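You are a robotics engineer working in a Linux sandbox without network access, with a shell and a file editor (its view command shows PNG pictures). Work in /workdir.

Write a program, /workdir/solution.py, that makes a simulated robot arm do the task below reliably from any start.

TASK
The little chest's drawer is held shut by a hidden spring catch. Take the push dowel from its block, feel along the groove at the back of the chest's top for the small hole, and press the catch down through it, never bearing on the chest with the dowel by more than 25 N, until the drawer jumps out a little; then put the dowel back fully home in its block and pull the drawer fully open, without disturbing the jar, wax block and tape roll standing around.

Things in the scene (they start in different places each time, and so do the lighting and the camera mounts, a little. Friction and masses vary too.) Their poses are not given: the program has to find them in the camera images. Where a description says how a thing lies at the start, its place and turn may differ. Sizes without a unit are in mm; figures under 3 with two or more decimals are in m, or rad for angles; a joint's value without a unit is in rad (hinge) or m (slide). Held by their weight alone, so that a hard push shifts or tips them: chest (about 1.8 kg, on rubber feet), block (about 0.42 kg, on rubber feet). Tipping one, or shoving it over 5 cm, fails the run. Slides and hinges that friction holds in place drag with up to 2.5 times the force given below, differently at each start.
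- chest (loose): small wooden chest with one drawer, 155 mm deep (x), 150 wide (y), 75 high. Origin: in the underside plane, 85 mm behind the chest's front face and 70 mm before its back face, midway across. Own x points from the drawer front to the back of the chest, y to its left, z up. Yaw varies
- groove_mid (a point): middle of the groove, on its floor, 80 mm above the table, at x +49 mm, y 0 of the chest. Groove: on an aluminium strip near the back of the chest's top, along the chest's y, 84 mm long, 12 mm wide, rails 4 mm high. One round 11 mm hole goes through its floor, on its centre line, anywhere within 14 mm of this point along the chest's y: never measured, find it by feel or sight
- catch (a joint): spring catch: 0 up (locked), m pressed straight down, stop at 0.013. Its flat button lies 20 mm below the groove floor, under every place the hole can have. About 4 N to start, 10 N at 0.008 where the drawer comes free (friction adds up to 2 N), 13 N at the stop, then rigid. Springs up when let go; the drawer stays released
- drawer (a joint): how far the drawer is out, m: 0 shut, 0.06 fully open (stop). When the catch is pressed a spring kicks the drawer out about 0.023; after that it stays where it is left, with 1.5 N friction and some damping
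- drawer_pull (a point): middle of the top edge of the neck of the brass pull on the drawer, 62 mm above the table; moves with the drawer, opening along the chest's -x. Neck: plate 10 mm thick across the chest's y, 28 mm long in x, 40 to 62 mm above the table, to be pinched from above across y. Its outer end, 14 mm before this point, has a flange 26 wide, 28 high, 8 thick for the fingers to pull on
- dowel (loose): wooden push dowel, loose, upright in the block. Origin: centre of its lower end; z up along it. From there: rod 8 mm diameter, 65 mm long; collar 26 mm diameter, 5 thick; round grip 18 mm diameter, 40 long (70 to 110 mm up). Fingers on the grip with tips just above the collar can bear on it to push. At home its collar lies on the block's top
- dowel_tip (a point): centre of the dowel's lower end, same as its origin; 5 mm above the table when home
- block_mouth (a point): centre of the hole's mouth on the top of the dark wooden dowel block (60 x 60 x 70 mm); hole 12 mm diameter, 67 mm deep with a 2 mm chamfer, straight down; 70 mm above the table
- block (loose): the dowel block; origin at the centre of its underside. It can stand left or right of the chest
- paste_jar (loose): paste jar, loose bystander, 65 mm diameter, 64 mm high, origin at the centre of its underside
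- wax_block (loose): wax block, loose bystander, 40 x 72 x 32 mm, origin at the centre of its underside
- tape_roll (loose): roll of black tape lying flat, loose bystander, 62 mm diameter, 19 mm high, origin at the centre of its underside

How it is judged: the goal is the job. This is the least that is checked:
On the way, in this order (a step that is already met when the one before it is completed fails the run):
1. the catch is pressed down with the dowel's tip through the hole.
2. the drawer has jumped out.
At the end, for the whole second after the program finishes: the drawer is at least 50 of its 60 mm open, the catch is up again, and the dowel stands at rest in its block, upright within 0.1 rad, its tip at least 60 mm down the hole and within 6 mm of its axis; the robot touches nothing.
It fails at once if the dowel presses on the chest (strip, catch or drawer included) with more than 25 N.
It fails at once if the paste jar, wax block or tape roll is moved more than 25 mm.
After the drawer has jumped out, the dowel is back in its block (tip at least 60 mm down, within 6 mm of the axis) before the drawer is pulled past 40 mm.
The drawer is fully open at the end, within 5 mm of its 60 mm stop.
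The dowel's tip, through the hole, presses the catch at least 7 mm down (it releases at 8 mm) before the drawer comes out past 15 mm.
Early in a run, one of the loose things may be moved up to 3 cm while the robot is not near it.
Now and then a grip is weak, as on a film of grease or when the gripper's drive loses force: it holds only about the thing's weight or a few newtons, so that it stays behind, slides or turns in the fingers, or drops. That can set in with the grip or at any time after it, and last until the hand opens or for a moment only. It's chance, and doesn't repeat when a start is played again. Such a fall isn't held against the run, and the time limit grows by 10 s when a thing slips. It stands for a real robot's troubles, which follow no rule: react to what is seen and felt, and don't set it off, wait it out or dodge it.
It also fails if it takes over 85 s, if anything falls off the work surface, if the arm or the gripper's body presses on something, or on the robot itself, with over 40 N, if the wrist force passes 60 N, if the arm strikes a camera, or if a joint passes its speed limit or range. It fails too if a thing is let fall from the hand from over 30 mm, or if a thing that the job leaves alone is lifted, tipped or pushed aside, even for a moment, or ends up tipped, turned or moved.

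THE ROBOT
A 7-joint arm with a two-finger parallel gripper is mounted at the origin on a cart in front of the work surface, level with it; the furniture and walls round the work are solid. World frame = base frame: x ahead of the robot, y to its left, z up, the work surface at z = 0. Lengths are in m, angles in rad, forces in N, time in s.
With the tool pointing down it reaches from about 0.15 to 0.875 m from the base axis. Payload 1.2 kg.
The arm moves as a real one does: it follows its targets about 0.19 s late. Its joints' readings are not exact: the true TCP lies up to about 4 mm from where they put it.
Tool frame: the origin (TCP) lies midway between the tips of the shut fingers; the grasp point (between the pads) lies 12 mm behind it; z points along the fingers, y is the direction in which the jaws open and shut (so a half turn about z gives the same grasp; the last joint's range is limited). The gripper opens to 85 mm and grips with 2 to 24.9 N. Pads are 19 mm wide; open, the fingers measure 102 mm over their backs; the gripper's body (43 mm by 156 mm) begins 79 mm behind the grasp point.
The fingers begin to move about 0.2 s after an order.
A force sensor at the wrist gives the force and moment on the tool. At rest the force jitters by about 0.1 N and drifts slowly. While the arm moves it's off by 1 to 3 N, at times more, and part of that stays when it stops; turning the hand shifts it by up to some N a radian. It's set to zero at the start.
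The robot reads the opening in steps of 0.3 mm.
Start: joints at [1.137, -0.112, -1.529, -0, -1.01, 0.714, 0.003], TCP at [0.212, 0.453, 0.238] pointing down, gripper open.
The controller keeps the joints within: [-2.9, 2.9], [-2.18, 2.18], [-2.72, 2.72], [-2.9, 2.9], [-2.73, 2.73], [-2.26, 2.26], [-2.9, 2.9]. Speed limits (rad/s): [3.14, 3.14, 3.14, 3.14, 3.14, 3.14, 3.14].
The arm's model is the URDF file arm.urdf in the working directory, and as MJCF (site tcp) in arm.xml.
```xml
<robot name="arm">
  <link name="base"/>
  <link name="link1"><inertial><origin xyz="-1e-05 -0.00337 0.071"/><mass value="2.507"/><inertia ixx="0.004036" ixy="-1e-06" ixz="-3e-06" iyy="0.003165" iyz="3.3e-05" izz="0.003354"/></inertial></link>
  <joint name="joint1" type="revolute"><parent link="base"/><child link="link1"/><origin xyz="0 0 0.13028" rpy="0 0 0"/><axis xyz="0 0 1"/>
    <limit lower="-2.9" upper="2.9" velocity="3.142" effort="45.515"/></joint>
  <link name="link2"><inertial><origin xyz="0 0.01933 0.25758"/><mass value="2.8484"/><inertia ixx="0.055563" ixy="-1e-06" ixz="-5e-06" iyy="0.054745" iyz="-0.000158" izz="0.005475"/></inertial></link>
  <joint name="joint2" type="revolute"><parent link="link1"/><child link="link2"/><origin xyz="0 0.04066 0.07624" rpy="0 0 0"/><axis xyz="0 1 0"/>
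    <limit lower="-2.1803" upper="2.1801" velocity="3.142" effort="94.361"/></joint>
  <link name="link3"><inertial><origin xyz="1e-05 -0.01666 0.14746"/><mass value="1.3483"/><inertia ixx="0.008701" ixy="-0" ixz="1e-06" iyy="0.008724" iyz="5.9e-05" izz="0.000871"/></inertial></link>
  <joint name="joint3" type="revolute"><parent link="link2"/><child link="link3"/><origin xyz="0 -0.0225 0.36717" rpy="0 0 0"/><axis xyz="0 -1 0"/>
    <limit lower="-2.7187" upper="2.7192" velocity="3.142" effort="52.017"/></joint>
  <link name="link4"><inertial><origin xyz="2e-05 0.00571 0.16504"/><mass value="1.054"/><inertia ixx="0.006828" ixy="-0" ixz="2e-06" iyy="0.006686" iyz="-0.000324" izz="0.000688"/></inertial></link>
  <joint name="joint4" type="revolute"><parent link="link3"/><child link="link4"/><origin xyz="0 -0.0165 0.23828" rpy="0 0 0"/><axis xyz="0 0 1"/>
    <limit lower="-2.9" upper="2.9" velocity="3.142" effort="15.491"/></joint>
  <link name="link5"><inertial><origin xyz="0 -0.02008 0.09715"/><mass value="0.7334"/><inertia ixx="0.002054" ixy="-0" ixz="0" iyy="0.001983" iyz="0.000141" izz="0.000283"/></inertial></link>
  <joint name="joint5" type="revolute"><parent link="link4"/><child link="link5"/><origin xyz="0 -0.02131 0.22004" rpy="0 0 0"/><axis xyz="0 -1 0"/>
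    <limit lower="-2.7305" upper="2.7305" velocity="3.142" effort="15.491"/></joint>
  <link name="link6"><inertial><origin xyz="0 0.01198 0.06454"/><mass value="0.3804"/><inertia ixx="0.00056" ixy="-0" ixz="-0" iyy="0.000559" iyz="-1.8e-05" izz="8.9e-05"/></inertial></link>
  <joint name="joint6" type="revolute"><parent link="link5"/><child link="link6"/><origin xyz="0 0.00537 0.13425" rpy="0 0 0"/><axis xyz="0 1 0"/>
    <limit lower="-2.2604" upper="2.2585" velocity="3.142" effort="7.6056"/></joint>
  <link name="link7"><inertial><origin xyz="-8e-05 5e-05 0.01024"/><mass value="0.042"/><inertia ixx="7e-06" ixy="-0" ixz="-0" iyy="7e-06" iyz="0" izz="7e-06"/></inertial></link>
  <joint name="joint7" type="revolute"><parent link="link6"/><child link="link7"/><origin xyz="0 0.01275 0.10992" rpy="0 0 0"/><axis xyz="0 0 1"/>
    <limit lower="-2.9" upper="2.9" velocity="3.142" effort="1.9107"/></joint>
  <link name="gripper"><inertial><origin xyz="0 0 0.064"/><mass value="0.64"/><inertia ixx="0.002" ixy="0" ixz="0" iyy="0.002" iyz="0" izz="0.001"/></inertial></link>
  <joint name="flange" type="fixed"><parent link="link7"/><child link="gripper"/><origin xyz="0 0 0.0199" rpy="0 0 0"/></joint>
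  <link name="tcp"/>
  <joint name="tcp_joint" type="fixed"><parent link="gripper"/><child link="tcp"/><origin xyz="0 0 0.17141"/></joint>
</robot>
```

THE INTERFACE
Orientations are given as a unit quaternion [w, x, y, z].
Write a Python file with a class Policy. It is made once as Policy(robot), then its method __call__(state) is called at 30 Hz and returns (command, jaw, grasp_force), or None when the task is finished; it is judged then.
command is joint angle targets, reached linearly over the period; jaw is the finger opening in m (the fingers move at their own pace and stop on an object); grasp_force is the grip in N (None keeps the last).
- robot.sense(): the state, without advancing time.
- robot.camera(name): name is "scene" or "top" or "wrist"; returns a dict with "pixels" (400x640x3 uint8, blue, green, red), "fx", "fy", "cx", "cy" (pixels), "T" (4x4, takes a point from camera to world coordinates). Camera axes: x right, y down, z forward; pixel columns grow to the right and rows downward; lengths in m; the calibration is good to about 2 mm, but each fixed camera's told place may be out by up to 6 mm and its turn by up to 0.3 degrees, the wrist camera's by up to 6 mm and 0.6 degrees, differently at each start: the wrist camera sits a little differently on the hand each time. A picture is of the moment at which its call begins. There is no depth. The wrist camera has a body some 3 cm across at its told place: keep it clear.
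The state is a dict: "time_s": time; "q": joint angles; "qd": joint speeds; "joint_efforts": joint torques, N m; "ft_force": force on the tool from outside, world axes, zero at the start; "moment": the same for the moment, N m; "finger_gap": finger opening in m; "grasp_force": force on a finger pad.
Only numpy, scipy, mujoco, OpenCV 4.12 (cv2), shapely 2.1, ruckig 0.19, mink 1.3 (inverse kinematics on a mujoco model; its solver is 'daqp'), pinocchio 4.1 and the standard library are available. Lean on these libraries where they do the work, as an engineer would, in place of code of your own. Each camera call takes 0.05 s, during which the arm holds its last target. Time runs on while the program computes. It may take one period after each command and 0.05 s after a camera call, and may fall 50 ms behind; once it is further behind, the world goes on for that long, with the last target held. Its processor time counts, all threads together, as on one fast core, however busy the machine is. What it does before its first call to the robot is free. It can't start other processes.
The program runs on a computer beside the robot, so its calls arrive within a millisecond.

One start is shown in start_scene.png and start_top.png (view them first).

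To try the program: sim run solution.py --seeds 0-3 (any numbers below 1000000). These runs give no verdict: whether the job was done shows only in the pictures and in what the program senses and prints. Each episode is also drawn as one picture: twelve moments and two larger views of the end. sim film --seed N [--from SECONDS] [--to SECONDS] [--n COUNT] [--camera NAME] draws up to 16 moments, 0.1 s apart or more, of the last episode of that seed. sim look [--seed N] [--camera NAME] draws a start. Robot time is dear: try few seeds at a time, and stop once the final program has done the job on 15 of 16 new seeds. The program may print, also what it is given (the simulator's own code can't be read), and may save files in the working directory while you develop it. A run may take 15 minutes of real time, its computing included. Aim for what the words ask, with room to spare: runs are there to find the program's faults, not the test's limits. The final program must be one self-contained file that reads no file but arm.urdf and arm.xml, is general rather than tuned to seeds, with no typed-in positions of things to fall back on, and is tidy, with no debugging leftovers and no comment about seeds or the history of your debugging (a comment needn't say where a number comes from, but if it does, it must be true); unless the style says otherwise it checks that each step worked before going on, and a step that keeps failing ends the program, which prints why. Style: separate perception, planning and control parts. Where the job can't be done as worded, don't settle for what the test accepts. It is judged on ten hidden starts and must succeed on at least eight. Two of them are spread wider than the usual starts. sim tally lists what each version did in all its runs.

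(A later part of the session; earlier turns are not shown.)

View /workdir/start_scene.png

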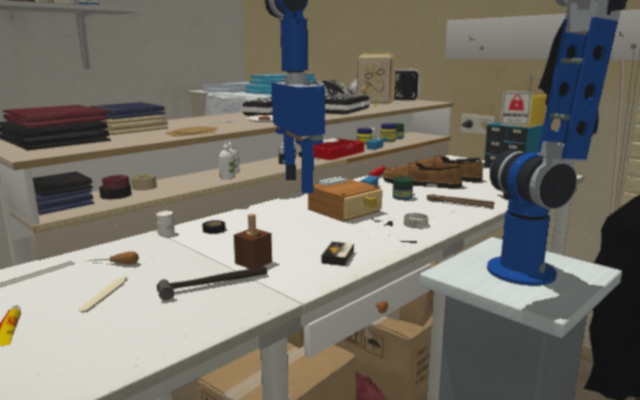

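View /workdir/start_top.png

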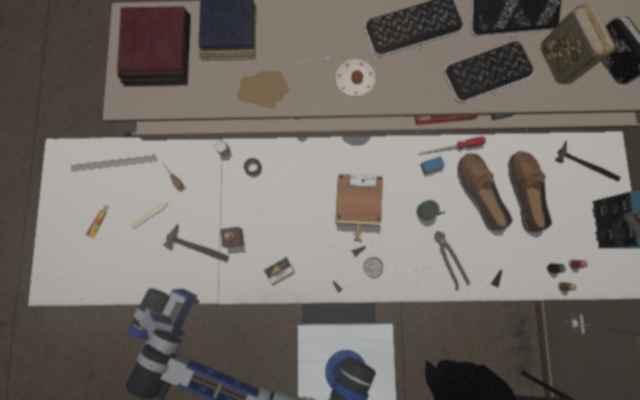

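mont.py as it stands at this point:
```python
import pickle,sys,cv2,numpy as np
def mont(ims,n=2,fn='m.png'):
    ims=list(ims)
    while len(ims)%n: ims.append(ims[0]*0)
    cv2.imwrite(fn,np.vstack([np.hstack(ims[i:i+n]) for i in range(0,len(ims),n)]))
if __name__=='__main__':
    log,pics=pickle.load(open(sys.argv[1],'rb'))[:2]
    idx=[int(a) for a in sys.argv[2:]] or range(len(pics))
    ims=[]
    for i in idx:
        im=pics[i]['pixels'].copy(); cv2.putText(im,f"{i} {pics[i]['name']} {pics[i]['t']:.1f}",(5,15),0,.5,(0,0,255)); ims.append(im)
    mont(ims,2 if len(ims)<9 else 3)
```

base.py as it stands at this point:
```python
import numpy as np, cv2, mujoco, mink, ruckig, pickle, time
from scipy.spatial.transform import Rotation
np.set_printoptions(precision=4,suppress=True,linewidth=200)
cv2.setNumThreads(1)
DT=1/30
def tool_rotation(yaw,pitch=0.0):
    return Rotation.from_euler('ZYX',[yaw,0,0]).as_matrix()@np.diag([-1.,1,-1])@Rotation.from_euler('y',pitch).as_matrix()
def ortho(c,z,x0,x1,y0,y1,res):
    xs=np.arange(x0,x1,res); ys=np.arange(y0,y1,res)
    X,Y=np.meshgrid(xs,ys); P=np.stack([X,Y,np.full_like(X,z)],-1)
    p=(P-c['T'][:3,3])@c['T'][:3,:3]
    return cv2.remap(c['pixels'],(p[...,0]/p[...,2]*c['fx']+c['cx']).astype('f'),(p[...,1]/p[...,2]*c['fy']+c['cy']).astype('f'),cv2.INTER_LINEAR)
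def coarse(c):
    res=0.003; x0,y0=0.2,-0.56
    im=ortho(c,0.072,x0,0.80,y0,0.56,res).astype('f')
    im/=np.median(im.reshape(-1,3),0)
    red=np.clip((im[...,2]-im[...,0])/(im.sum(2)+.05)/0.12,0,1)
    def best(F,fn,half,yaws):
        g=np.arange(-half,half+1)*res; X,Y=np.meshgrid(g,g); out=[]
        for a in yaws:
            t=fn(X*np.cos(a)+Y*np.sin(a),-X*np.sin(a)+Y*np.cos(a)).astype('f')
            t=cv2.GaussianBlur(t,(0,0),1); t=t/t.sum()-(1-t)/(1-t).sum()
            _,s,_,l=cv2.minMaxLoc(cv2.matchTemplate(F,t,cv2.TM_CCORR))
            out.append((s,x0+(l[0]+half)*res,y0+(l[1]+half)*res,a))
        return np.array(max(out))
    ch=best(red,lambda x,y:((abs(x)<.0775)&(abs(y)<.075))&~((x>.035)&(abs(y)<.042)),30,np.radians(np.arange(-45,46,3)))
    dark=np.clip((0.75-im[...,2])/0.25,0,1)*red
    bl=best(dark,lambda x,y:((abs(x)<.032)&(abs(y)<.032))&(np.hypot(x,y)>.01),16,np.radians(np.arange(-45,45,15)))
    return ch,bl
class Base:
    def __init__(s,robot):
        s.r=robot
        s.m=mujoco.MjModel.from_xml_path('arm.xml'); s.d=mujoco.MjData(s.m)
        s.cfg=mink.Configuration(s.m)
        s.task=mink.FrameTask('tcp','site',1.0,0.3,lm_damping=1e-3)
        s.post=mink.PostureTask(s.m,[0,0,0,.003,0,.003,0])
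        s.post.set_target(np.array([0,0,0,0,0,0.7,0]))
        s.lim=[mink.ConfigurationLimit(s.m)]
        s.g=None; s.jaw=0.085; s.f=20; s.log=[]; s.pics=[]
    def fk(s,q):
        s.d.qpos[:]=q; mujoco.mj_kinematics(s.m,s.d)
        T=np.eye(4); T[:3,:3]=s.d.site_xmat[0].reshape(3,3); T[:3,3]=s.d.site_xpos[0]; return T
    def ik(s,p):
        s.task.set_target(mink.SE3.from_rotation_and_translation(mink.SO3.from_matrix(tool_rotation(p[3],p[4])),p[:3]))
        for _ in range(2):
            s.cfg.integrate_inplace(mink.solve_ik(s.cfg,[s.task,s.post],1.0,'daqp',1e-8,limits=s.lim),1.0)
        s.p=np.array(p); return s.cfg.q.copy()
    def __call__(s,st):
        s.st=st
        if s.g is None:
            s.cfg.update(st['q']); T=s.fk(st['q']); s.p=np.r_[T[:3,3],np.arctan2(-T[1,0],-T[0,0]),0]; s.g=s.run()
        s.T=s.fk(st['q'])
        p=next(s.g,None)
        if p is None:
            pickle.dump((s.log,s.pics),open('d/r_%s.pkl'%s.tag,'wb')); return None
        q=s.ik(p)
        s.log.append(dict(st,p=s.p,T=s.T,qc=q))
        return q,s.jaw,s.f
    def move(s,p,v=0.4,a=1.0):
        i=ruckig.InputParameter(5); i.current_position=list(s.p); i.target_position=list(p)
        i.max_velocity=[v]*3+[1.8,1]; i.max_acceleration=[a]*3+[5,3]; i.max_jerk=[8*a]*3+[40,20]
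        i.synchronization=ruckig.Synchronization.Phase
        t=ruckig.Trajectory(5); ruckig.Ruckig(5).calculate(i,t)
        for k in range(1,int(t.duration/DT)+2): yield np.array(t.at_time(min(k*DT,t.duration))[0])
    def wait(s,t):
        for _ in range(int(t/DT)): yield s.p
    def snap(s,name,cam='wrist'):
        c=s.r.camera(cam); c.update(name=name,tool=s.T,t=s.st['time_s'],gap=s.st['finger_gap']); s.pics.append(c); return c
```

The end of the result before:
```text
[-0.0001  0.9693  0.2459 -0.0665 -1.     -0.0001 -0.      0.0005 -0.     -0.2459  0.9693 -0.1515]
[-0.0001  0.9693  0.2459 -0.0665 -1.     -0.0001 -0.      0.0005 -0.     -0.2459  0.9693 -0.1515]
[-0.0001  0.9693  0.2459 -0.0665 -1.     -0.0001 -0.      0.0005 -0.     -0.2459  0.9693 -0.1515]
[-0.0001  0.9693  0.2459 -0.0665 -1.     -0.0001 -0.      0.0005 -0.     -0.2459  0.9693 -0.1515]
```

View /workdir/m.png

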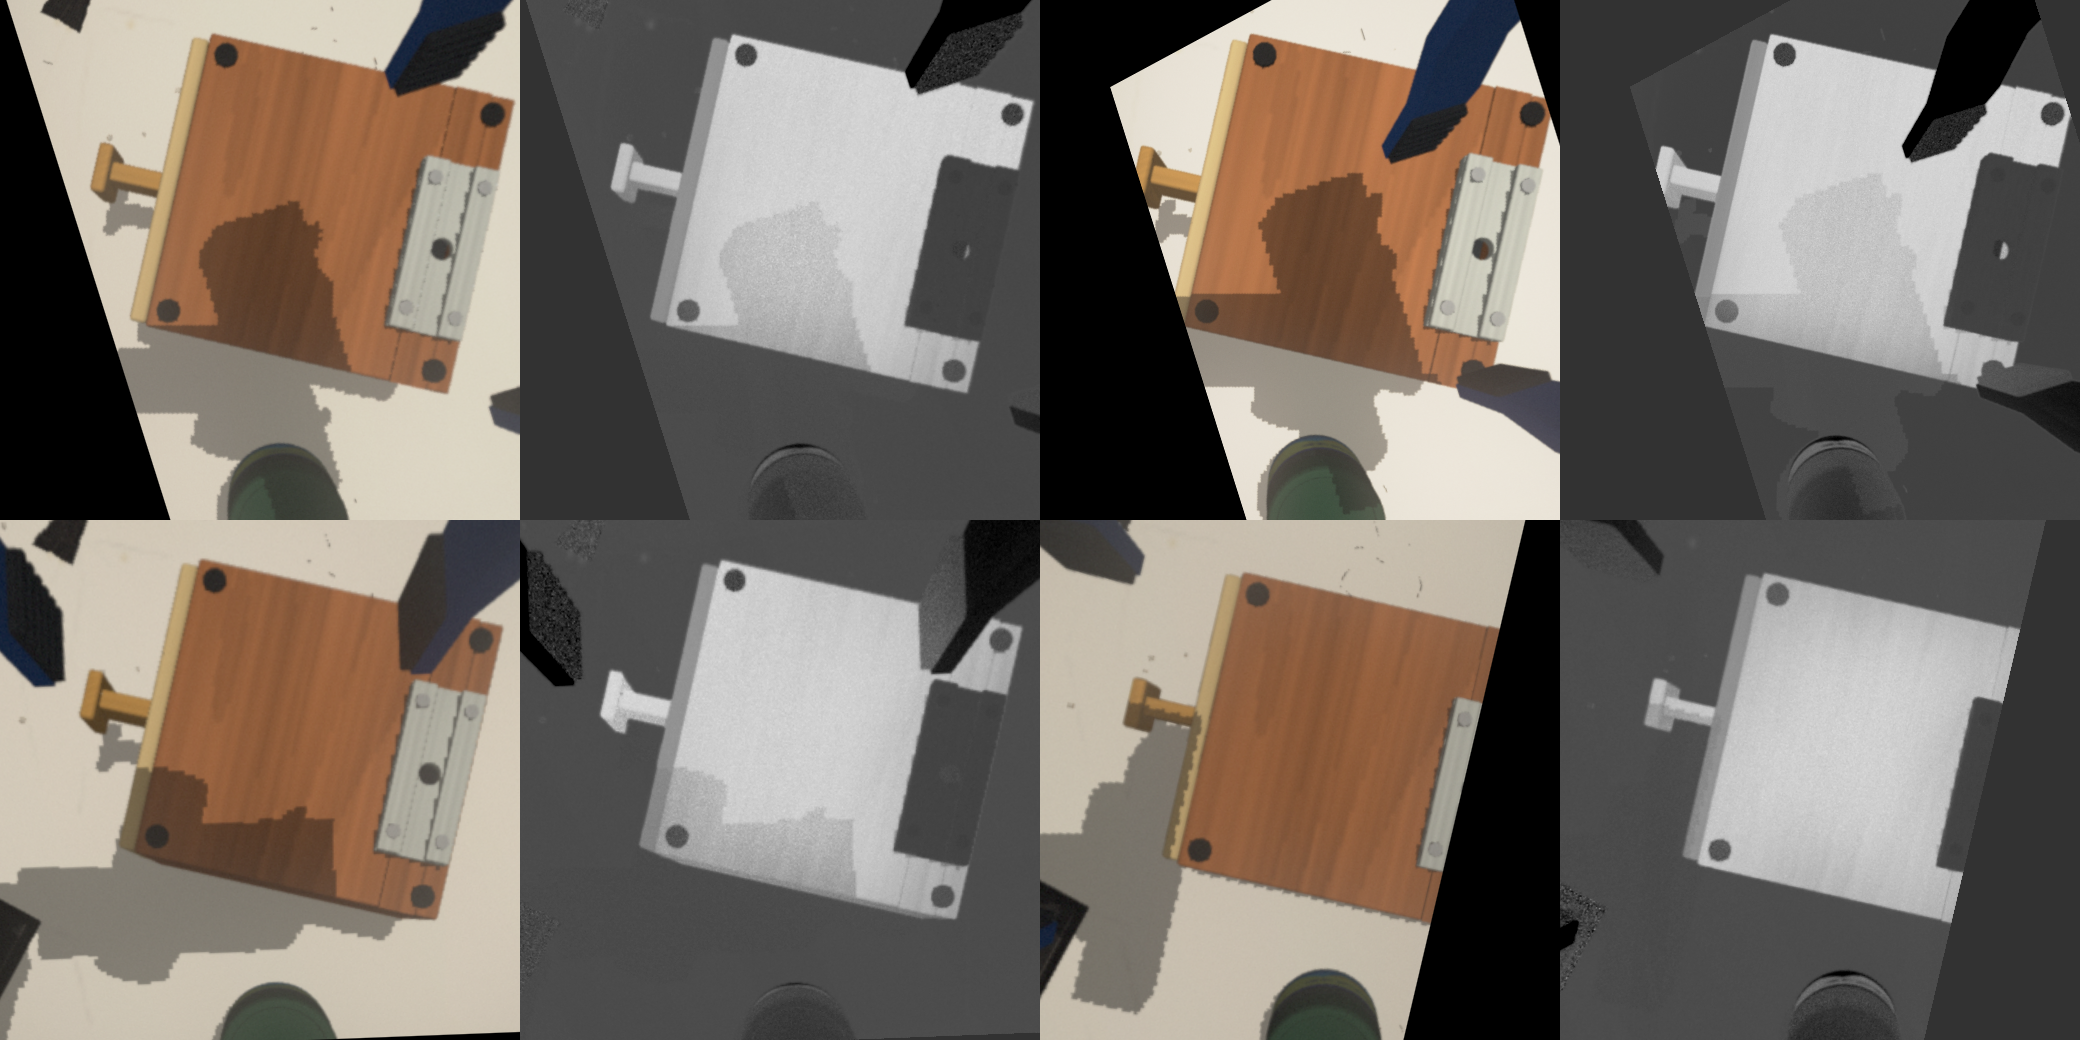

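```bash
cd /workdir; cat > part_perc.py <<'E'
"""Release the chest's hidden catch with the dowel, put the dowel back and open the drawer.

Perception turns pictures into poses, Arm (control) turns tool poses into joint targets,
and Job (planning) strings the steps together and checks each of them.
Lengths are in m, angles in rad, forces in N.
"""
from dataclasses import dataclass, replace
from itertools import combinations, permutations

import cv2
import mink
import mujoco
import numpy as np
import ruckig
from scipy.ndimage import gaussian_filter1d, map_coordinates
from scipy.optimize import least_squares
from scipy.spatial.transform import Rotation

cv2.setNumThreads(1)

# The chest, in its own frame.
CHEST_TOP = 0.075
CHEST_X, CHEST_HALF_Y = (-0.085, 0.070), 0.075
STUDS = np.array([[x, y, CHEST_TOP] for x in (-0.075, 0.060) for y in (-0.065, 0.065)])
STUD_RADIUS = 0.006
GROOVE_X, GROOVE_FLOOR, RAIL_TOP = 0.049, 0.080, 0.084
HOLE_RADIUS, HOLE_RANGE = 0.0055, 0.014
BLOCK_HALF, BLOCK_TOP = 0.030, 0.070

BENCH_X, BENCH_Y = (0.20, 0.80), (-0.56, 0.56)      # the part of the bench that is searched
UP = np.array([0.0, 0.0, 1.0])


def wrap(angle):
    return (angle + np.pi) % (2 * np.pi) - np.pi


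def unit(yaw):
    return np.array([np.cos(yaw), np.sin(yaw), 0.0])


@dataclass(frozen=True)
class Place:
    """A frame that stands level: its origin and its turn about the vertical."""
    x: float
    y: float
    yaw: float = 0.0
    z: float = 0.0

    def to_world(self, points):
        return np.asarray(points) @ self.axes().T + [self.x, self.y, self.z]

    def to_local(self, points):
        return (np.asarray(points) - [self.x, self.y, self.z]) @ self.axes()

    def axes(self):
        return np.column_stack([unit(self.yaw), unit(self.yaw + np.pi / 2), UP])


# ---------------------------------------------------------------- perception

@dataclass(frozen=True)
class View:
    """A picture with its pinhole camera; `tool` is the hand's pose when it was taken."""
    pixels: np.ndarray
    focal: np.ndarray
    centre: np.ndarray
    pose: np.ndarray
    tool: np.ndarray

    def project(self, points):
        local = (np.asarray(points) - self.pose[:3, 3]) @ self.pose[:3, :3]
        return local[..., :2] / local[..., 2:] * self.focal + self.centre

    def sample(self, points):
        """Colours at a 2-D array of world points; black outside the picture."""
        uv = self.project(points).astype(np.float32)
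        return cv2.remap(self.pixels, uv, None, cv2.INTER_LINEAR).astype(np.float32)

    def plan(self, place, xs, ys, height):
        """The level plane at `height` seen from above, indexed [x, y] in the frame `place`."""
        x, y = np.meshgrid(xs, ys, indexing="ij")
        return self.sample(place.to_world(np.dstack([x, y, np.full_like(x, height)])))

    def remounted(self, error):
        """The same view with the camera shifted and turned by the 6-vector `error`."""
        change = np.eye(4)
        change[:3, :3], change[:3, 3] = Rotation.from_rotvec(error[3:]).as_matrix(), error[:3]
        return replace(self, pose=self.pose @ change)


def redness(colours):
    """High on wood and brass, near zero on white, grey and black, in light or shadow."""
    blue, red = colours[..., 0], colours[..., 2]
    return (red - blue) / (red + blue + 10)


def best_match(image, shape, half, step, yaws):
    """Where `shape(x, y)` stands out most from its surroundings: (contrast, row, column, yaw)."""
    ticks = np.arange(-half, half + 1) * step
    x, y = np.meshgrid(ticks, ticks, indexing="ij")
    matches = []
    for yaw in yaws:
        c, s = np.cos(yaw), np.sin(yaw)
        inside = cv2.GaussianBlur(shape(c * x + s * y, c * y - s * x).astype(np.float32), (0, 0), 1)
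        kernel = inside / inside.sum() - (1 - inside) / (1 - inside).sum()
        _, score, _, (column, row) = cv2.minMaxLoc(cv2.matchTemplate(image, kernel, cv2.TM_CCORR))
        matches.append((score, row + half, column + half, yaw))
    return max(matches)


def survey(view):
    """Rough places of the chest and the block from the top camera; None for one not seen."""
    step = 0.003
    xs, ys = np.arange(*BENCH_X, step), np.arange(*BENCH_Y, step)
    plan = view.plan(Place(0, 0), xs, ys, CHEST_TOP)
    plan *= 170 / np.median(plan, axis=(0, 1))
    wood = np.clip(redness(plan) / 0.15, 0, 1)
    dark_wood = wood * np.clip((130 - plan[..., 2]) / 40, 0, 1)

    def lid(x, y):
        strip = (x > 0.028) & (abs(y) < 0.042)
        return (x > CHEST_X[0]) & (x < CHEST_X[1]) & (abs(y) < CHEST_HALF_Y) & ~strip

    def block_top(x, y):
        return (np.maximum(abs(x), abs(y)) < BLOCK_HALF + 0.002) & (np.hypot(x, y) > 0.01)

    found = (best_match(wood, lid, 34, step, np.radians(np.arange(-60, 61, 4))),
             best_match(dark_wood, block_top, 16, step, np.radians(np.arange(-45, 45, 10))))
    return [Place(xs[row], ys[column], yaw) if score > 0.25 else None
            for score, row, column, yaw in found]


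def edge_points(view, points, normals, feature, reach):
    """Move each point along its level normal to the steepest rise of `feature`.

    Returns the moved points and the steepness per mm.
    """
    step = 0.00025
    offsets = np.arange(-reach, reach + step / 2, step)
    profiles = feature(view.sample(points[:, None] + normals[:, None] * offsets[:, None]))
    slopes = gaussian_filter1d(profiles, 2.0, axis=1, order=1, mode="nearest")
    peak = slopes[:, 1:-1].argmax(axis=1) + 1
    before, top, after = (slopes[np.arange(len(peak)), peak + k] for k in (-1, 0, 1))
    fraction = np.clip(0.5 * (after - before) / (2 * top - before - after + 1e-9), -1, 1)
    return points + normals * (offsets[peak] + fraction * step)[:, None], top * 0.001 / step


def fit_disc(view, centre, radius, feature):
    """Centre of a level disc that is lower in `feature` than its surroundings, or None."""
    normals = np.array([unit(a) for a in np.linspace(0, 2 * np.pi, 36, endpoint=False)])
    rim, _ = edge_points(view, centre + radius * normals, normals, feature, 0.0025)
    fit = least_squares(lambda p: 1000 * (np.hypot(*(rim[:, :2] - p[:2]).T) - p[2]),
                        [*centre[:2], radius], loss="cauchy", f_scale=0.3, x_scale=0.001)
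    if np.mean(abs(fit.fun) < 0.5) < 0.65 or abs(fit.x[2] - radius) > 0.001:
        return None
    return np.array([*fit.x[:2], centre[2]])


def align(local, world):
    """The level frame that best carries the points `local` onto `world`."""
    a, b = (p[:, 0] + 1j * p[:, 1] for p in (local, world))
    yaw = np.angle(np.vdot(a - a.mean(), b - b.mean()))
    origin = b.mean() - a.mean() * np.exp(1j * yaw)
    return Place(origin.real, origin.imag, yaw, world[0, 2] - local[0, 2])


def find_studs(view, guess):
    """The black studs in the lid's corners: (their indices, world points), or None."""
    step = 0.001
    ticks = np.arange(-0.14, 0.14, step)
    plan = view.plan(guess, ticks, ticks, CHEST_TOP)
    not_wood = (cv2.GaussianBlur(redness(plan), (0, 0), 0.7) < 0.17).astype(np.uint8)
    _, _, stats, centres = cv2.connectedComponentsWithStats(not_wood, connectivity=4)
    discs = []
    for area, (column, row) in zip(stats[:, cv2.CC_STAT_AREA], centres):
        if 0.5 < area * step ** 2 / (np.pi * STUD_RADIUS ** 2) < 1.5:
            rough = guess.to_world([ticks[0] + row * step, ticks[0] + column * step, CHEST_TOP])
            discs.append(fit_disc(view, rough, STUD_RADIUS, redness))
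    discs = np.array([disc for disc in discs if disc is not None])
    for count in (4, 3):
        for chosen in combinations(range(len(discs)), count):
            world = discs[list(chosen)]
            for indices in map(list, permutations(range(4), count)):
                place = align(STUDS[indices], world)
                if (abs(wrap(place.yaw - guess.yaw)) < 0.6
                        and abs(place.to_world(STUDS[indices]) - world).max() < 0.005):
                    return indices, world
    return None


def locate_chest(view, guess):
    found = find_studs(view, guess)
    return None if found is None else align(STUDS[found[0]], found[1])


def calibrate(views, guess):
    """The wrist camera's mounting error, from views of the chest with the hand turned about.

    Returns (error, chest's place, rms misfit in pixels), or None if too few views show the studs.
    """
    sightings = []
    for view in views:
        found = find_studs(view, guess)
        if found is not None:
            sightings.append((view, STUDS[found[0]], view.project(found[1])))
            guess = align(STUDS[found[0]], found[1])
    if len(sightings) < 3:
        return None

    def misfit(p):
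        lean = Rotation.from_rotvec([*p[10:], 0])
        return np.concatenate([
            (view.remounted(p[:6]).project(Place(*p[6:10]).to_world(lean.apply(studs))) - seen).ravel()
            for view, studs, seen in sightings])

    start = np.array([0, 0, 0, 0, 0, 0, guess.x, guess.y, guess.yaw, 0, 0, 0])
    spread = np.array([0.004] * 3 + [0.006] * 3 + [1, 1, 1, 0.002, 0.004, 0.004])
    fit = least_squares(lambda p: np.r_[misfit(p) / 0.3, (p - start) / spread], start, x_scale=0.01)
    return fit.x[:6], Place(*fit.x[6:10]), np.sqrt(np.mean(misfit(fit.x) ** 2))


def brightness(colours):
    return np.log(colours[..., 0] + 10)


def locate_hole(view, chest):
    """The centre of the hole in the groove's floor, in the chest's frame, or None."""
    step = 0.0005
    xs = GROOVE_X + np.arange(-0.011, 0.011, step)
    ys = np.arange(-HOLE_RANGE - 0.011, HOLE_RANGE + 0.011, step)
    darkness = -brightness(view.plan(chest, xs, ys, GROOVE_FLOOR))
    score, row, column, _ = best_match(darkness, lambda x, y: np.hypot(x, y) < HOLE_RADIUS, 15, step, [0])
    rough = chest.to_world([xs[row], ys[column], GROOVE_FLOOR])
    centre = fit_disc(view, rough, HOLE_RADIUS, brightness) if score > 0.15 else None
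    return None if centre is None else chest.to_local(centre)


def locate_block(view, guess):
    """The block's place from the outline of its top, seen from nearly straight above, or None."""
    step = 0.002
    ticks = np.arange(-0.095, 0.095, step)
    plan = view.plan(guess, ticks, ticks, BLOCK_TOP)
    dark_wood = np.clip(redness(plan) / 0.15, 0, 1) * np.clip((70 - plan[..., 0]) / 20, 0, 1)
    _, row, column, yaw = best_match(dark_wood, lambda x, y: np.maximum(abs(x), abs(y)) < BLOCK_HALF,
                                     23, step, np.radians(np.arange(-45, 45, 5)))
    place = Place(*guess.to_world([ticks[row], ticks[column], 0])[:2], guess.yaw + yaw, guess.z)
    along = np.linspace(-0.025, 0.025, 15)
    normals = np.repeat([unit(k * np.pi / 2) for k in range(4)], len(along), axis=0)
    outline = BLOCK_HALF * normals + np.tile(along, 4)[:, None] * np.cross(UP, normals) + BLOCK_TOP * UP
    for reach in (0.005, 0.002):
        rim, _ = edge_points(view, place.to_world(outline), normals @ place.axes().T, brightness, reach)
        fit = least_squares(lambda p: 1000 * ((Place(*p[:3]).to_local(rim) * normals).sum(axis=1) - p[3]),
                            [place.x, place.y, place.yaw, BLOCK_HALF], loss="cauchy", f_scale=0.3, x_scale=0.001)
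        place = Place(*fit.x[:3], guess.z)
    sides = (abs(fit.fun) < 0.6).reshape(4, -1).mean(axis=1)
    return place if sides.min() > 0.3 and abs(fit.x[3] - BLOCK_HALF) < 0.002 else None
E
cat > part_ctrl.py <<'E'


# ---------------------------------------------------------------- control

PERIOD = 1 / 30


def hand_axes(heading, pitch):
    """The tool's axes. It points down at pitch 0, with the camera on the side `heading`."""
    return Rotation.from_euler("ZY", [heading, np.pi + pitch]).as_matrix()


class Arm:
    """Tool motions. Each one is a generator that sets `goal` and yields once per control period.

    A goal is (x, y, z, heading, pitch) of the TCP.
    """

    def __init__(self):
        model = mujoco.MjModel.from_xml_path("arm.xml")
        self.commanded, self.measured = mink.Configuration(model), mink.Configuration(model)
        self.reach = mink.FrameTask("tcp", "site", position_cost=1.0, orientation_cost=0.3, lm_damping=1e-3)
        self.posture = mink.PostureTask(model, cost=[0, 0, 0, 0.003, 0, 0.003, 0])
        self.posture.set_target(np.array([0, 0, 0, 0, 0, 0.7, 0]))
        self.limits = [mink.ConfigurationLimit(model, min_distance_from_limits=0.03)]
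        self.goal = self.state = self.tool = None
        self.jaw, self.squeeze = 0.085, 10.0

    def update(self, state):
        self.state = state
        self.measured.update(state["q"])
        self.tool = self.measured.get_transform_frame_to_world("tcp", "site").as_matrix()
        if self.goal is None:
            self.commanded.update(state["q"])
            self.goal = np.array([*self.position, np.arctan2(-self.tool[1, 0], -self.tool[0, 0]), 0.0])

    def command(self):
        self.reach.set_target(mink.SE3.from_rotation_and_translation(
            mink.SO3.from_matrix(hand_axes(*self.goal[3:])), self.goal[:3]))
        for _ in range(2):
            change = mink.solve_ik(self.commanded, [self.reach, self.posture], 1.0, "daqp", 1e-8, limits=self.limits)
            self.commanded.integrate_inplace(change, 1.0)
        return self.commanded.q.copy(), self.jaw, self.squeeze

    @property
    def position(self):
        return self.tool[:3, 3]

    @property
    def force(self):
        return np.asarray(self.state["ft_force"])

    @property
    def gap(self):
        return self.state["finger_gap"]

    def wait(self, seconds):
        for _ in range(round(seconds / PERIOD)):
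            yield

    def settle(self):
        """Wait until the arm has caught up with its goal."""
        yield from self.wait(0.2)
        for _ in range(10):
            if np.linalg.norm(self.position - self.goal[:3]) < 0.0005 and abs(self.state["qd"]).max() < 0.015:
                break
            yield

    def move(self, position, heading=None, pitch=None, speed=0.45, acceleration=1.2):
        """A straight, jerk-limited move."""
        plan = ruckig.InputParameter(5)
        plan.current_position = list(self.goal)
        plan.target_position = [*position, self.goal[3] if heading is None else heading,
                                self.goal[4] if pitch is None else pitch]
        plan.max_velocity = [speed] * 3 + [2.0, 1.0]
        plan.max_acceleration = [acceleration] * 3 + [6.0, 3.0]
        plan.max_jerk = [8 * acceleration] * 3 + [50.0, 20.0]
        plan.synchronization = ruckig.Synchronization.Phase
        path = ruckig.Trajectory(5)
        ruckig.Ruckig(5).calculate(plan, path)
        for tick in range(1, int(path.duration / PERIOD) + 2):
            self.goal = np.array(path.at_time(min(tick * PERIOD, path.duration))[0])
            yield

    def shift(self, offset, **limits):
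        yield from self.move(self.goal[:3] + offset, **limits)

    def set_jaw(self, opening, squeeze=None):
        """Order the fingers to `opening` and wait until they are there or have stopped."""
        self.jaw, self.squeeze = opening, squeeze or self.squeeze
        yield from self.wait(0.25)
        gaps = []
        while len(gaps) < 4 or (abs(gaps[-1] - gaps[-4]) > 0.0004 and len(gaps) < 60):
            gaps.append(self.gap)
            yield

    def rest_force(self):
        """The force reading averaged over a few periods."""
        readings = []
        for _ in range(3):
            readings.append(self.force)
            yield
        return np.mean(readings, axis=0)

    def probe(self, direction, distance, speed, limit, zero=None):
        """Creep along `direction` until it resists with `limit`, then stop pushing.

        Returns whether that happened within `distance`.
        """
        if zero is None:
            zero = yield from self.rest_force()
        start = self.goal[:3].copy()
        for tick in range(1, round((distance / speed + 0.25) / PERIOD)):
            self.goal[:3] = start + direction * min(tick * speed * PERIOD, distance)
            yield
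            if (zero - self.force) @ direction > limit:
                self.goal[:3] = start + direction * ((self.position - start) @ direction)
                return True
        return False
E
cat > part_dev.py <<'E'

import pickle,time
np.set_printoptions(precision=4,suppress=True,linewidth=200)
class Dev:
    def __init__(s,robot):
        s.r=robot; s.arm=Arm(); s.g=None; s.log=[]; s.pics=[]; s.err=np.zeros(6)
    def look(s,name,cam='wrist'):
        c=s.r.camera(cam)
        v=View(c['pixels'],np.array([c['fx'],c['fy']]),np.array([c['cx'],c['cy']]),c['T'],s.arm.tool)
        if cam=='wrist': v=v.remounted(s.err)
        s.pics.append(dict(vars(v),name=name,t=s.arm.state['time_s']))
        return v
    def __call__(s,st):
        s.arm.update(st)
        if s.g is None: s.g=s.run()
        if next(s.g,'end')=='end':
            pickle.dump((s.log,s.pics),open('d/r_%s.pkl'%s.tag,'wb')); return None
        s.log.append(dict(st,goal=s.arm.goal.copy(),tool=s.arm.tool))
        return s.arm.command()
class Policy(Dev):
    def run(s):
        a=s.arm
        v=s.look('top','top'); s.tag='%d'%(v.pose[0,3]*1e6)
        ch,bl=survey(v); print(s.tag,ch,bl)
        a.jaw=0.0
        c=ch.to_world([-0.0075,0,0]); az=np.arctan2(c[1],c[0]); sg=-1 if az>0 else 1
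        views=[]
        for z,h,back in ((0.23,0,0),(0.23,1.4,0),(0.23,2.75,0),(0.16,2.75,0.03)):
            yield from a.move(c+UP*z-back*unit(az+sg*h),az+sg*h); yield from a.settle(); views.append(s.look('cal'))
        t=time.process_time(); s.err,ch,rms=calibrate(views,ch); print(s.err,ch,rms,time.process_time()-t)
        for v in views:
            v=v.remounted(s.err); print(locate_chest(v,ch),locate_hole(v,ch))
        hole=locate_hole(v,ch); hc=a.goal[3]
        hb=np.arctan2(bl.y,bl.x)+sg*2.75; a.jaw=0.045
        bl=replace(bl,z=ch.z)
        for k in range(2):
            yield from a.move(bl.to_world([0,0,0.16])-0.0665*unit(hb),hb); yield from a.settle()
            t=time.process_time(); bl=locate_block(s.look('block'),bl); print(bl,time.process_time()-t)
        yield from a.move(bl.to_world([0,0,0.125])); yield from a.move(bl.to_world([0,0,0.083]),speed=.1)
        yield from a.set_jaw(0.0205); s.look('pre')
        print('touch',a.state['time_s'],(yield from a.probe(-UP,0.014,0.008,3)),a.position,a.force)
        yield from a.wait(.3); print(a.position,a.force)
        yield from a.set_jaw(0,24); print(a.gap,a.force,a.state['grasp_force']); s.look('grip')
        home=a.goal[:3].copy(); L=0.070
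        yield from a.shift(UP*0.105,speed=.15); yield from a.settle(); s.look('lifted')
        yield from a.move(bl.to_world([0,0,0.18])-0.0665*unit(hb),hb); yield from a.settle(); print(locate_block(s.look('block'),bl))
        h=ch.to_world(hole)
        yield from a.move(h+UP*(L+.03)-0.0665*unit(hc),hc); yield from a.settle(); v=s.look('overhole'); print(locate_chest(v,ch),locate_hole(v,ch))
        yield from a.move(h+UP*(L+.03),hc); yield from a.settle(); v=s.look('overhole'); print(locate_chest(v,ch),locate_hole(v,ch))
        yield from a.move(h+UP*(L+.008),hc); yield from a.settle(); s.look('overhole')
        zero=yield from a.rest_force()
        print('touch',a.state['time_s'],(yield from a.probe(-UP,0.034,0.01,3)),a.position,a.force-zero); s.look('in')
        if a.position[2]<h[2]+L-0.012:
            print('press',a.state['time_s'],(yield from a.probe(-UP,0.014,0.006,16,zero)),a.position,a.force-zero); s.look('pressed')
        yield from a.move(h+UP*(L+.03),speed=.1); yield from a.settle(); s.look('out')
        yield from a.move(ch.to_world([-0.13,0,.18])-0.0665*unit(hc)); yield from a.settle(); s.look('drawer')
        yield from a.move([*home[:2],.18],hb); yield from a.move(home+UP*0.075);yield from a.settle(); s.look('over block')
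        print('home',a.state['time_s'],(yield from a.probe(-UP,0.075,0.02,4)),a.position-home)
        yield from a.set_jaw(0.045); yield from a.shift(UP*0.09); s.look('after')
        yield from a.move(ch.to_world([-0.13,0,.17])-0.0665*unit(ch.yaw),ch.yaw); yield from a.settle(); s.look('drawer')
        yield from a.move(ch.to_world([-0.13,0,.17]),ch.yaw); yield from a.settle(); s.look('drawer')
E
cat part_perc.py part_ctrl.py part_dev.py > probe2.py; sim run probe2.py --seeds 0,5
```

```text
seed 0: stopped at 15.46 s: the program stopped with an error, or used up its computing time (15.46 s, 0.07 s of it while the program computed)
  peaks (forces smoothed over 0.04 s; joint_speed as a share of its limit): {'wrist_N': 8.45, 'joint_speed': 0.62}
  printed:
    Traceback (most recent call last):
      File "/workdir/probe2.py", line 392, in __call__
        if next(s.g,'end')=='end':
           ~~~~^^^^^^^^^^^
      File "/workdir/probe2.py", line 423, in run
        h=ch.to_world(hole)
      File "/workdir/probe2.py", line 51, in to_world
        return np.asarray(points) @ self.axes().T + [self.x, self.y, self.z]
               ~~~~~~~~~~~~~~~~~~~^~~~~~~~~~~~~~~
    ValueError: matmul: Input operand 0 does not have enough dimensions (has 0, gufunc core with signature (n?,k),(k,m?)->(n?,m?) requires 1)
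    330924 Place(x=np.float64(0.6530000000000005), y=np.float64(-0.08599999999999963), yaw=np.float64(-0.2792526803190927), z=0.0) Place(x=np.float64(0.5180000000000002), y=np.float64(-0.3019999999999998), yaw=np.float64(0.08726646259971647), z=0.0)
    [ 0.0091  0.0043  0.0014  0.0386 -0.0117  0.0179] Place(x=np.float64(0.6609747490808202), y=np.float64(-0.0959949279545608), yaw=np.float64(-0.2624760342796489), z=np.float64(0.00018990675213911222)) 3.875544190912376 0.05876260499999997
    Place(x=np.float64(0.6608126233731324), y=np.float64(-0.09251192416144266), yaw=np.float64(-0.26310589404629287), z=np.float64(0.00018990675213911845)) [ 0.0473 -0.0005  0.08  ]
    Place(x=np.float64(0.6660268798972049), y=np.float64(-0.10069267924069171), yaw=np.float64(-0.26330182989973877), z=np.float64(0.00018990675213911845)) [ 0.0539 -0.0062  0.08  ]
    Place(x=np.float64(0.6580845966071316), y=np.float64(-0.09644255742566733), yaw=np.float64(-0.2610118678201068), z=np.float64(0.00018990675213911845)) None
    Place(x=np.float64(0.6606312690262557), y=np.float64(-0.0962129770611601), yaw=np.float64(-0.2613748755452928), z=np.float64(0.00018990675213911845)) None
    Place(x=np.float64(0.5264450491794885), y=np.float64(-0.3071415507420343), yaw=np.float64(0.16277114349194782), z=np.float64(0.00018990675213911222)) 0.009492287000000044
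    Place(x=np.float64(0.5265032410534974), y=np.float64(-0.3068520085429802), yaw=np.float64(0.16154270275641902), z=np.float64(0.00018990675213911222)) 0.011969338999999968
    touch 10.9917 True [ 0.5261 -0.3064  0.0778] [-3.8469 -2.5725  4.0759]
    [ 0.5263 -0.3064  0.0778] [-4.2194 -2.1831  5.3123]
    0.017748 [-5.7025 -3.3727  5.8502] 23.699933364987373
    Place(x=np.float64(0.5323134750754436), y=np.float64(-0.3053138774235019), yaw=np.float64(0.24557408535541056), z=np.float64(0.00018990675213911222))
seed 5: ran (39.02 s, 0.08 s of it while the program computed)
  peaks (forces smoothed over 0.04 s; joint_speed as a share of its limit): {'wrist_N': 12.3, 'joint_speed': 0.62}
  printed:
    307310 Place(x=np.float64(0.6200000000000003), y=np.float64(-0.010999999999999566), yaw=np.float64(-0.06981317007977318), z=0.0) Place(x=np.float64(0.5270000000000004), y=np.float64(0.1660000000000006), yaw=np.float64(-0.2617993877991494), z=0.0)
    [-0.0194  0.0146  0.0034 -0.0083  0.0623 -0.0547] Place(x=np.float64(0.6145074285806983), y=np.float64(-0.014038353019243577), yaw=np.float64(-0.05093350167150365), z=np.float64(8.774875946954948e-05)) 6.503147950343418 0.07024483300000006
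    Place(x=np.float64(0.6198118560101632), y=np.float64(-0.016974505866408012), yaw=np.float64(-0.05215462279252992), z=np.float64(8.774875946955529e-05)) [0.0542 0.0088 0.08  ]
    Place(x=np.float64(0.6042345918587354), y=np.float64(-0.017911031892101033), yaw=np.float64(-0.05408786748855116), z=np.float64(8.774875946955529e-05)) None
    Place(x=np.float64(0.6168183789511728), y=np.float64(-0.0097876642883632), yaw=np.float64(-0.05170670977292649), z=np.float64(8.774875946955529e-05)) [0.0508 0.0141 0.08  ]
    Place(x=np.float64(0.6144010685264505), y=np.float64(-0.013781798827403054), yaw=np.float64(-0.0550537853893745), z=np.float64(8.774875946955529e-05)) [0.048  0.0095 0.08  ]
    Place(x=np.float64(0.5481908629716058), y=np.float64(0.16011461743680105), yaw=np.float64(-0.30428374070970327), z=np.float64(8.774875946954948e-05)) 0.012776720999999935
    Place(x=np.float64(0.5480673001613948), y=np.float64(0.15876248543636082), yaw=np.float64(-0.3021751863434556), z=np.float64(8.774875946954948e-05)) 0.010097037999999947
    touch 10.9 True [0.5485 0.1596 0.0764] [0.989  2.1673 5.0403]
    [0.5486 0.1597 0.0763] [0.9439 2.7911 5.5469]
    0.0061200000000000004 [2.4672 1.3176 3.4627] 2.648269167984836
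    Place(x=np.float64(0.5491428316225537), y=np.float64(0.15605654309187136), yaw=np.float64(-0.4159355408154663), z=np.float64(8.774875946954948e-05))
    None [0.0483 0.0052 0.08  ]
    Place(x=np.float64(0.6158742526982988), y=np.float64(-0.01405439183173577), yaw=np.float64(-0.05441169393304426), z=np.float64(8.774875946955529e-05)) [0.0493 0.0091 0.08  ]
    touch 19.3167 False [ 0.6629 -0.0069  0.1244] [ 0.153  -0.0155 -0.3761]
    press 23.05 False [ 0.6628 -0.0069  0.1102] [ 0.2227 -0.0555 -0.2133]
    home 30.25 True [0.0001 0.     0.0394]
seed 0 drawn, picture: /workdir/pics/film_8_0.png
seed 5 drawn, picture: /workdir/pics/film_8_5.png
2 run
```

```bash
cd /workdir; cat > ld.py <<'E'
import pickle,sys
exec(open('part_perc.py').read())
from mont import mont
np.set_printoptions(precision=4,suppress=True,linewidth=200)
def load(tag):
    log,pics=pickle.load(open(f'd/r_{tag}.pkl','rb'))[:2]
    return log,pics,[View(*(p[k] for k in ('pixels','focal','centre','pose','tool'))) for p in pics]
E
python3 - <<'E'
from ld import *
log,pics,V=load(307310)
ch,bl=survey(V[0])
for v in V[1:5]:
    print(find_studs(v,ch)[0],locate_chest(v,ch),v.tool[:3,3],(np.linalg.inv(v.tool)@v.pose)[:3,3])
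E
python3 mont.py d/r_307310.pkl 1 2 3 4 5 7 8 9
```

View /workdir/m.png

```text
[0, 1, 2, 3] Place(x=np.float64(0.6364021929137241), y=np.float64(-0.018588482132993852), yaw=np.float64(-0.11713411896245199), z=np.float64(0.0)) [ 0.6122 -0.0095  0.2302] [-0.0665  0.0005 -0.1515]
[0, 1, 2, 3] Place(x=np.float64(0.60776724849089), y=np.float64(-0.0007727971367270085), yaw=np.float64(-0.11768567850471509), z=np.float64(0.0)) [ 0.6124 -0.0103  0.23  ] [-0.0665  0.0005 -0.1515]
[0, 1, 2, 3] Place(x=np.float64(0.6015508441694385), y=np.float64(-0.002451549297510465), yaw=np.float64(-0.11657265759494494), z=np.float64(0.0)) [ 0.6125 -0.0105  0.23  ] [-0.0665  0.0005 -0.1515]
[0, 2, 3] Place(x=np.float64(0.6011639865388768), y=np.float64(-0.0020476599470636396), yaw=np.float64(-0.11718397750468208), z=np.float64(0.0)) [ 0.6403 -0.0219  0.1606] [-0.0665  0.0005 -0.1515]
```

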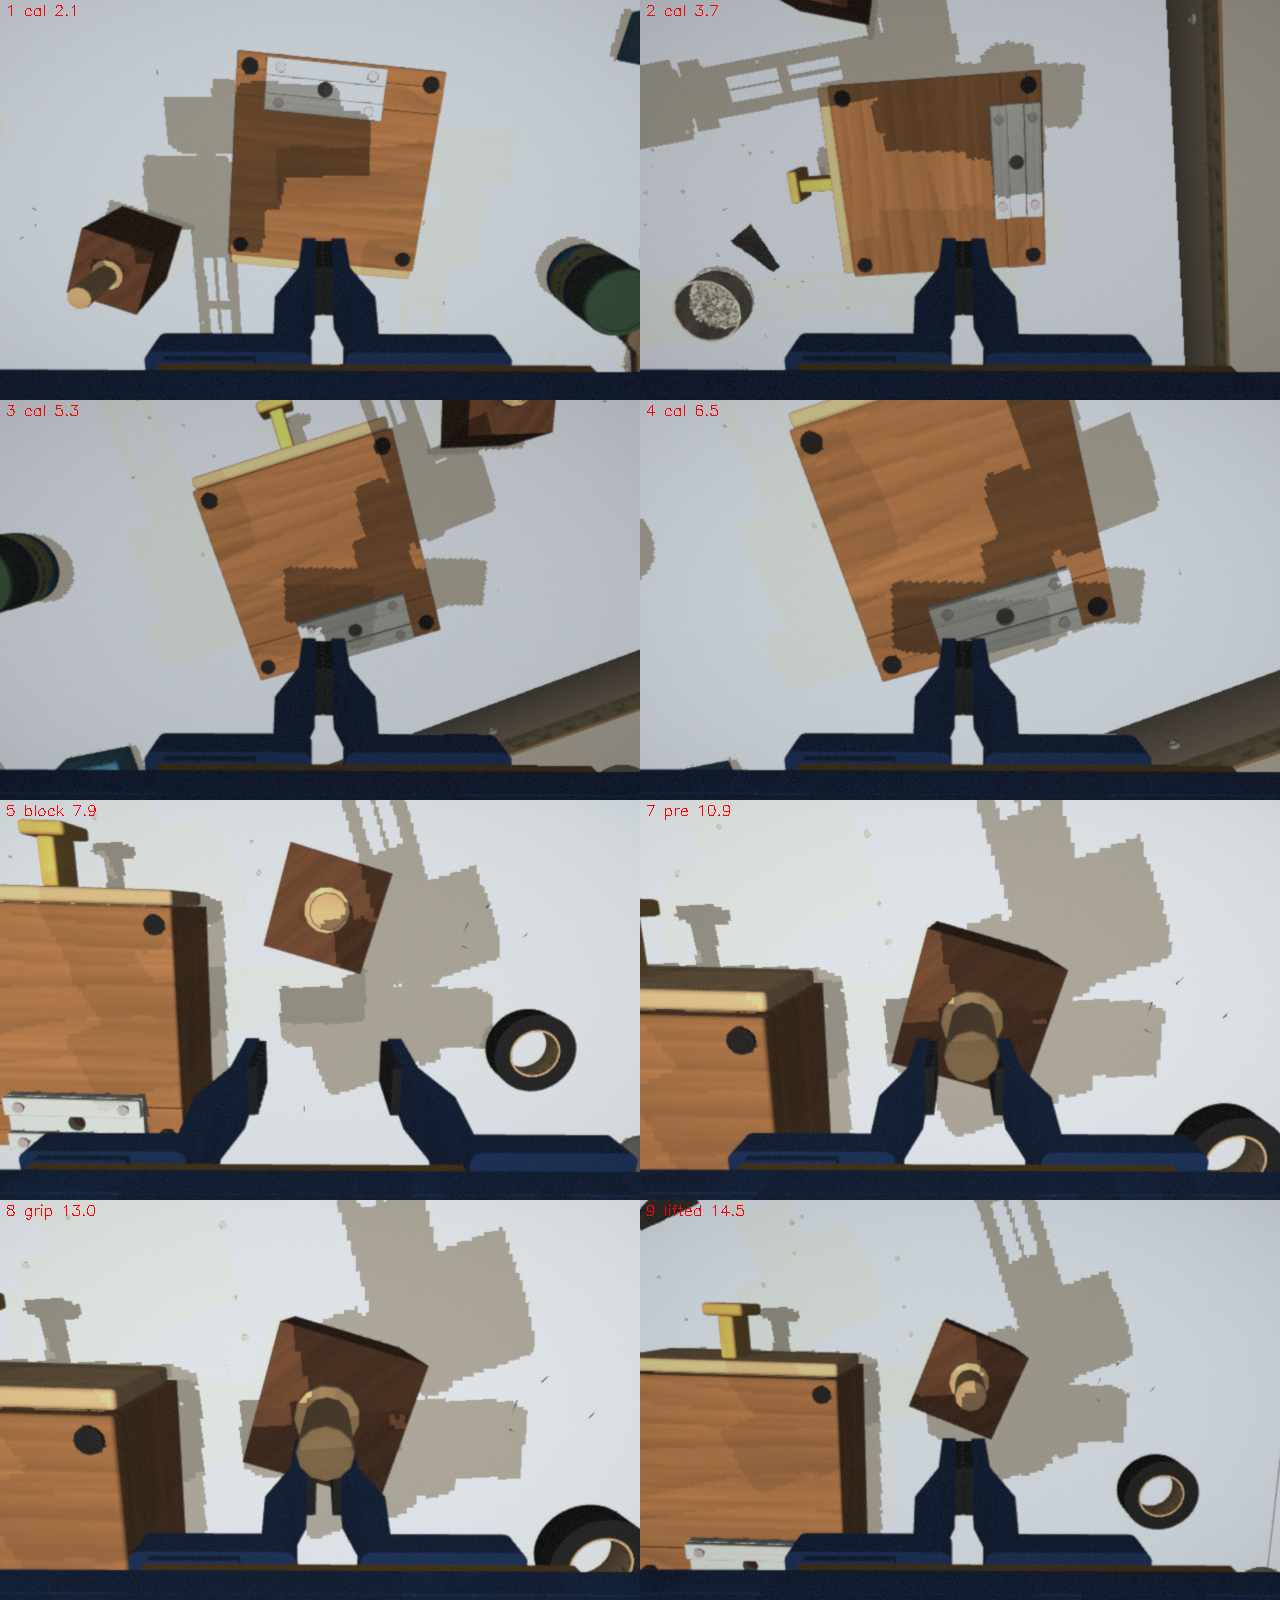

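```bash
cd /workdir; python3 - <<'E'
s=open('part_dev.py').read()
a=s.index("        for z,h,back in"); b=s.index("        for v in views:")
s=s[:a]+'''        for z,h in ((0.23,0),(0.19,0.95),(0.23,1.9),(0.18,2.8),(0.23,1.4),(0.19,0.3),(0.23,2.8)):
            yield from a.move(c+UP*z-0.02*unit(az+sg*h)*(z<.2),az+sg*h); yield from a.settle(); views.append(s.look('cal'))
            if len(views)<4: continue
            r=calibrate(views[-4:],ch); print(r)
            if r[2]>0.5: r=calibrate(views[-3:],ch); print(r)
            if r[2]<0.5: break
        s.err,ch,rms=r
'''+s[b:]
s=s.replace("hole=locate_hole(v,ch); hc=a.goal[3]","hole=locate_hole(v,ch); hc=az+sg*2.8")
s=s.replace("bl.to_world([0,0,0.16])","bl.to_world([0,0,0.13])").replace("        if next(s.g,'end')=='end':","""        try: r=next(s.g,'end')
        except Exception:
            import traceback; traceback.print_exc(); r='end'
        if r=='end':""").replace("import pickle,time","import pickle,time\nPlace.__repr__=lambda p:'P(%.4f %.4f yaw %.4f z %.4f)'%(p.x,p.y,p.yaw,p.z)")
s=s.replace("hb=np.arctan2","a.jaw=0.045; yield from a.move(bl.to_world([0,0,0.17])-0.0665*unit(hc)); hb=np.arctan2")
open('part_dev.py','w').write(s)
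E
cat part_perc.py part_ctrl.py part_dev.py > probe2.py; sim run probe2.py --seeds 0,5
```

```text
seed 0: stopped at 7.49 s: joint 5 passed its speed limit (7.49 s, 0.12 s of it while the program computed)
  peaks (forces smoothed over 0.04 s; joint_speed as a share of its limit): {'wrist_N': 1.84, 'joint_speed': 1.14}
  printed:
    330924 P(0.6530 -0.0860 yaw -0.2793 z 0.0000) P(0.5180 -0.3020 yaw 0.0873 z 0.0000)
    (array([-0.0096,  0.0064,  0.0012,  0.044 ,  0.054 , -0.1039]), P(0.6645 -0.0966 yaw -0.1369 z 0.0009), np.float64(4.73428094605445))
    (array([-0.0014, -0.0025,  0.0019,  0.004 ,  0.0036,  0.0011]), P(0.6595 -0.1033 yaw -0.2435 z 0.0006), np.float64(0.08377927287684249))
    P(0.6572 -0.0859 yaw -0.2440 z 0.0006) [0.0429 0.013  0.08  ]
    P(0.6594 -0.1032 yaw -0.2438 z 0.0006) [ 0.0485 -0.003   0.08  ]
    P(0.6594 -0.1032 yaw -0.2439 z 0.0006) None
    P(0.6594 -0.1032 yaw -0.2431 z 0.0006) None
seed 5: ran (43.41 s, 0.19 s of it while the program computed)
  peaks (forces smoothed over 0.04 s; joint_speed as a share of its limit): {'wrist_N': 12.65, 'joint_speed': 0.63}
  printed:
    307310 P(0.6200 -0.0110 yaw -0.0698 z 0.0000) P(0.5270 0.1660 yaw -0.2618 z 0.0000)
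    (array([-0.0498,  0.0177,  0.0071, -0.0278,  0.1775, -0.2309]), P(0.6201 -0.0201 yaw 0.1458 z 0.0018), np.float64(3.4954109614608075))
    (array([-0.0482,  0.0126,  0.0063, -0.0411,  0.1537, -0.1633]), P(0.6191 -0.0217 yaw 0.0800 z 0.0014), np.float64(3.5577205405780177))
    (array([-0.0607,  0.0271,  0.0086,  0.0001,  0.2231, -0.2535]), P(0.6208 -0.0188 yaw 0.1763 z 0.0036), np.float64(5.067394373815389))
    (array([-0.001 ,  0.0049,  0.0004,  0.    , -0.0014, -0.0007]), P(0.6055 -0.0055 yaw -0.1163 z -0.0002), np.float64(0.09419574195901918))
    P(0.6314 -0.0171 yaw -0.1166 z -0.0002) None
    P(0.6311 -0.0175 yaw -0.1163 z -0.0002) None
    P(0.6054 -0.0055 yaw -0.1162 z -0.0002) [0.0487 0.0103 0.08  ]
    P(0.6053 -0.0055 yaw -0.1166 z -0.0002) [0.0484 0.0104 0.08  ]
    P(0.6053 -0.0055 yaw -0.1169 z -0.0002) [0.0486 0.0105 0.08  ]
    P(0.5371 0.1673 yaw -0.3724 z -0.0002) 0.01474402099999983
    P(0.5372 0.1673 yaw -0.3721 z -0.0002) 0.011727219000000177
    touch 13.9917 True [0.5372 0.1673 0.0756] [-0.31   -0.7649  3.168 ]
    [0.5372 0.1673 0.0754] [-0.6067 -0.9537  5.5318]
    0.017442 [-1.0278 -1.1742  8.5592] 36.65876351560655
    P(0.5373 0.1673 yaw -0.3727 z -0.0002)
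    None [0.0487 0.0112 0.08  ]
    P(0.6052 -0.0052 yaw -0.1169 z -0.0002) [0.0483 0.0107 0.08  ]
    touch 22.375 True [ 0.6551 -0.0007  0.1307] [-0.1991 -0.0902  3.7388]
    press 25.5417 False [ 0.6562 -0.0008  0.1232] [-2.2919 -0.0973 12.7837]
    home 32.8417 False [-0.0001 -0.0001  0.0005]
seed 0 drawn, picture: /workdir/pics/film_10_0.png
seed 5 drawn, picture: /workdir/pics/film_10_5.png
2 run
```

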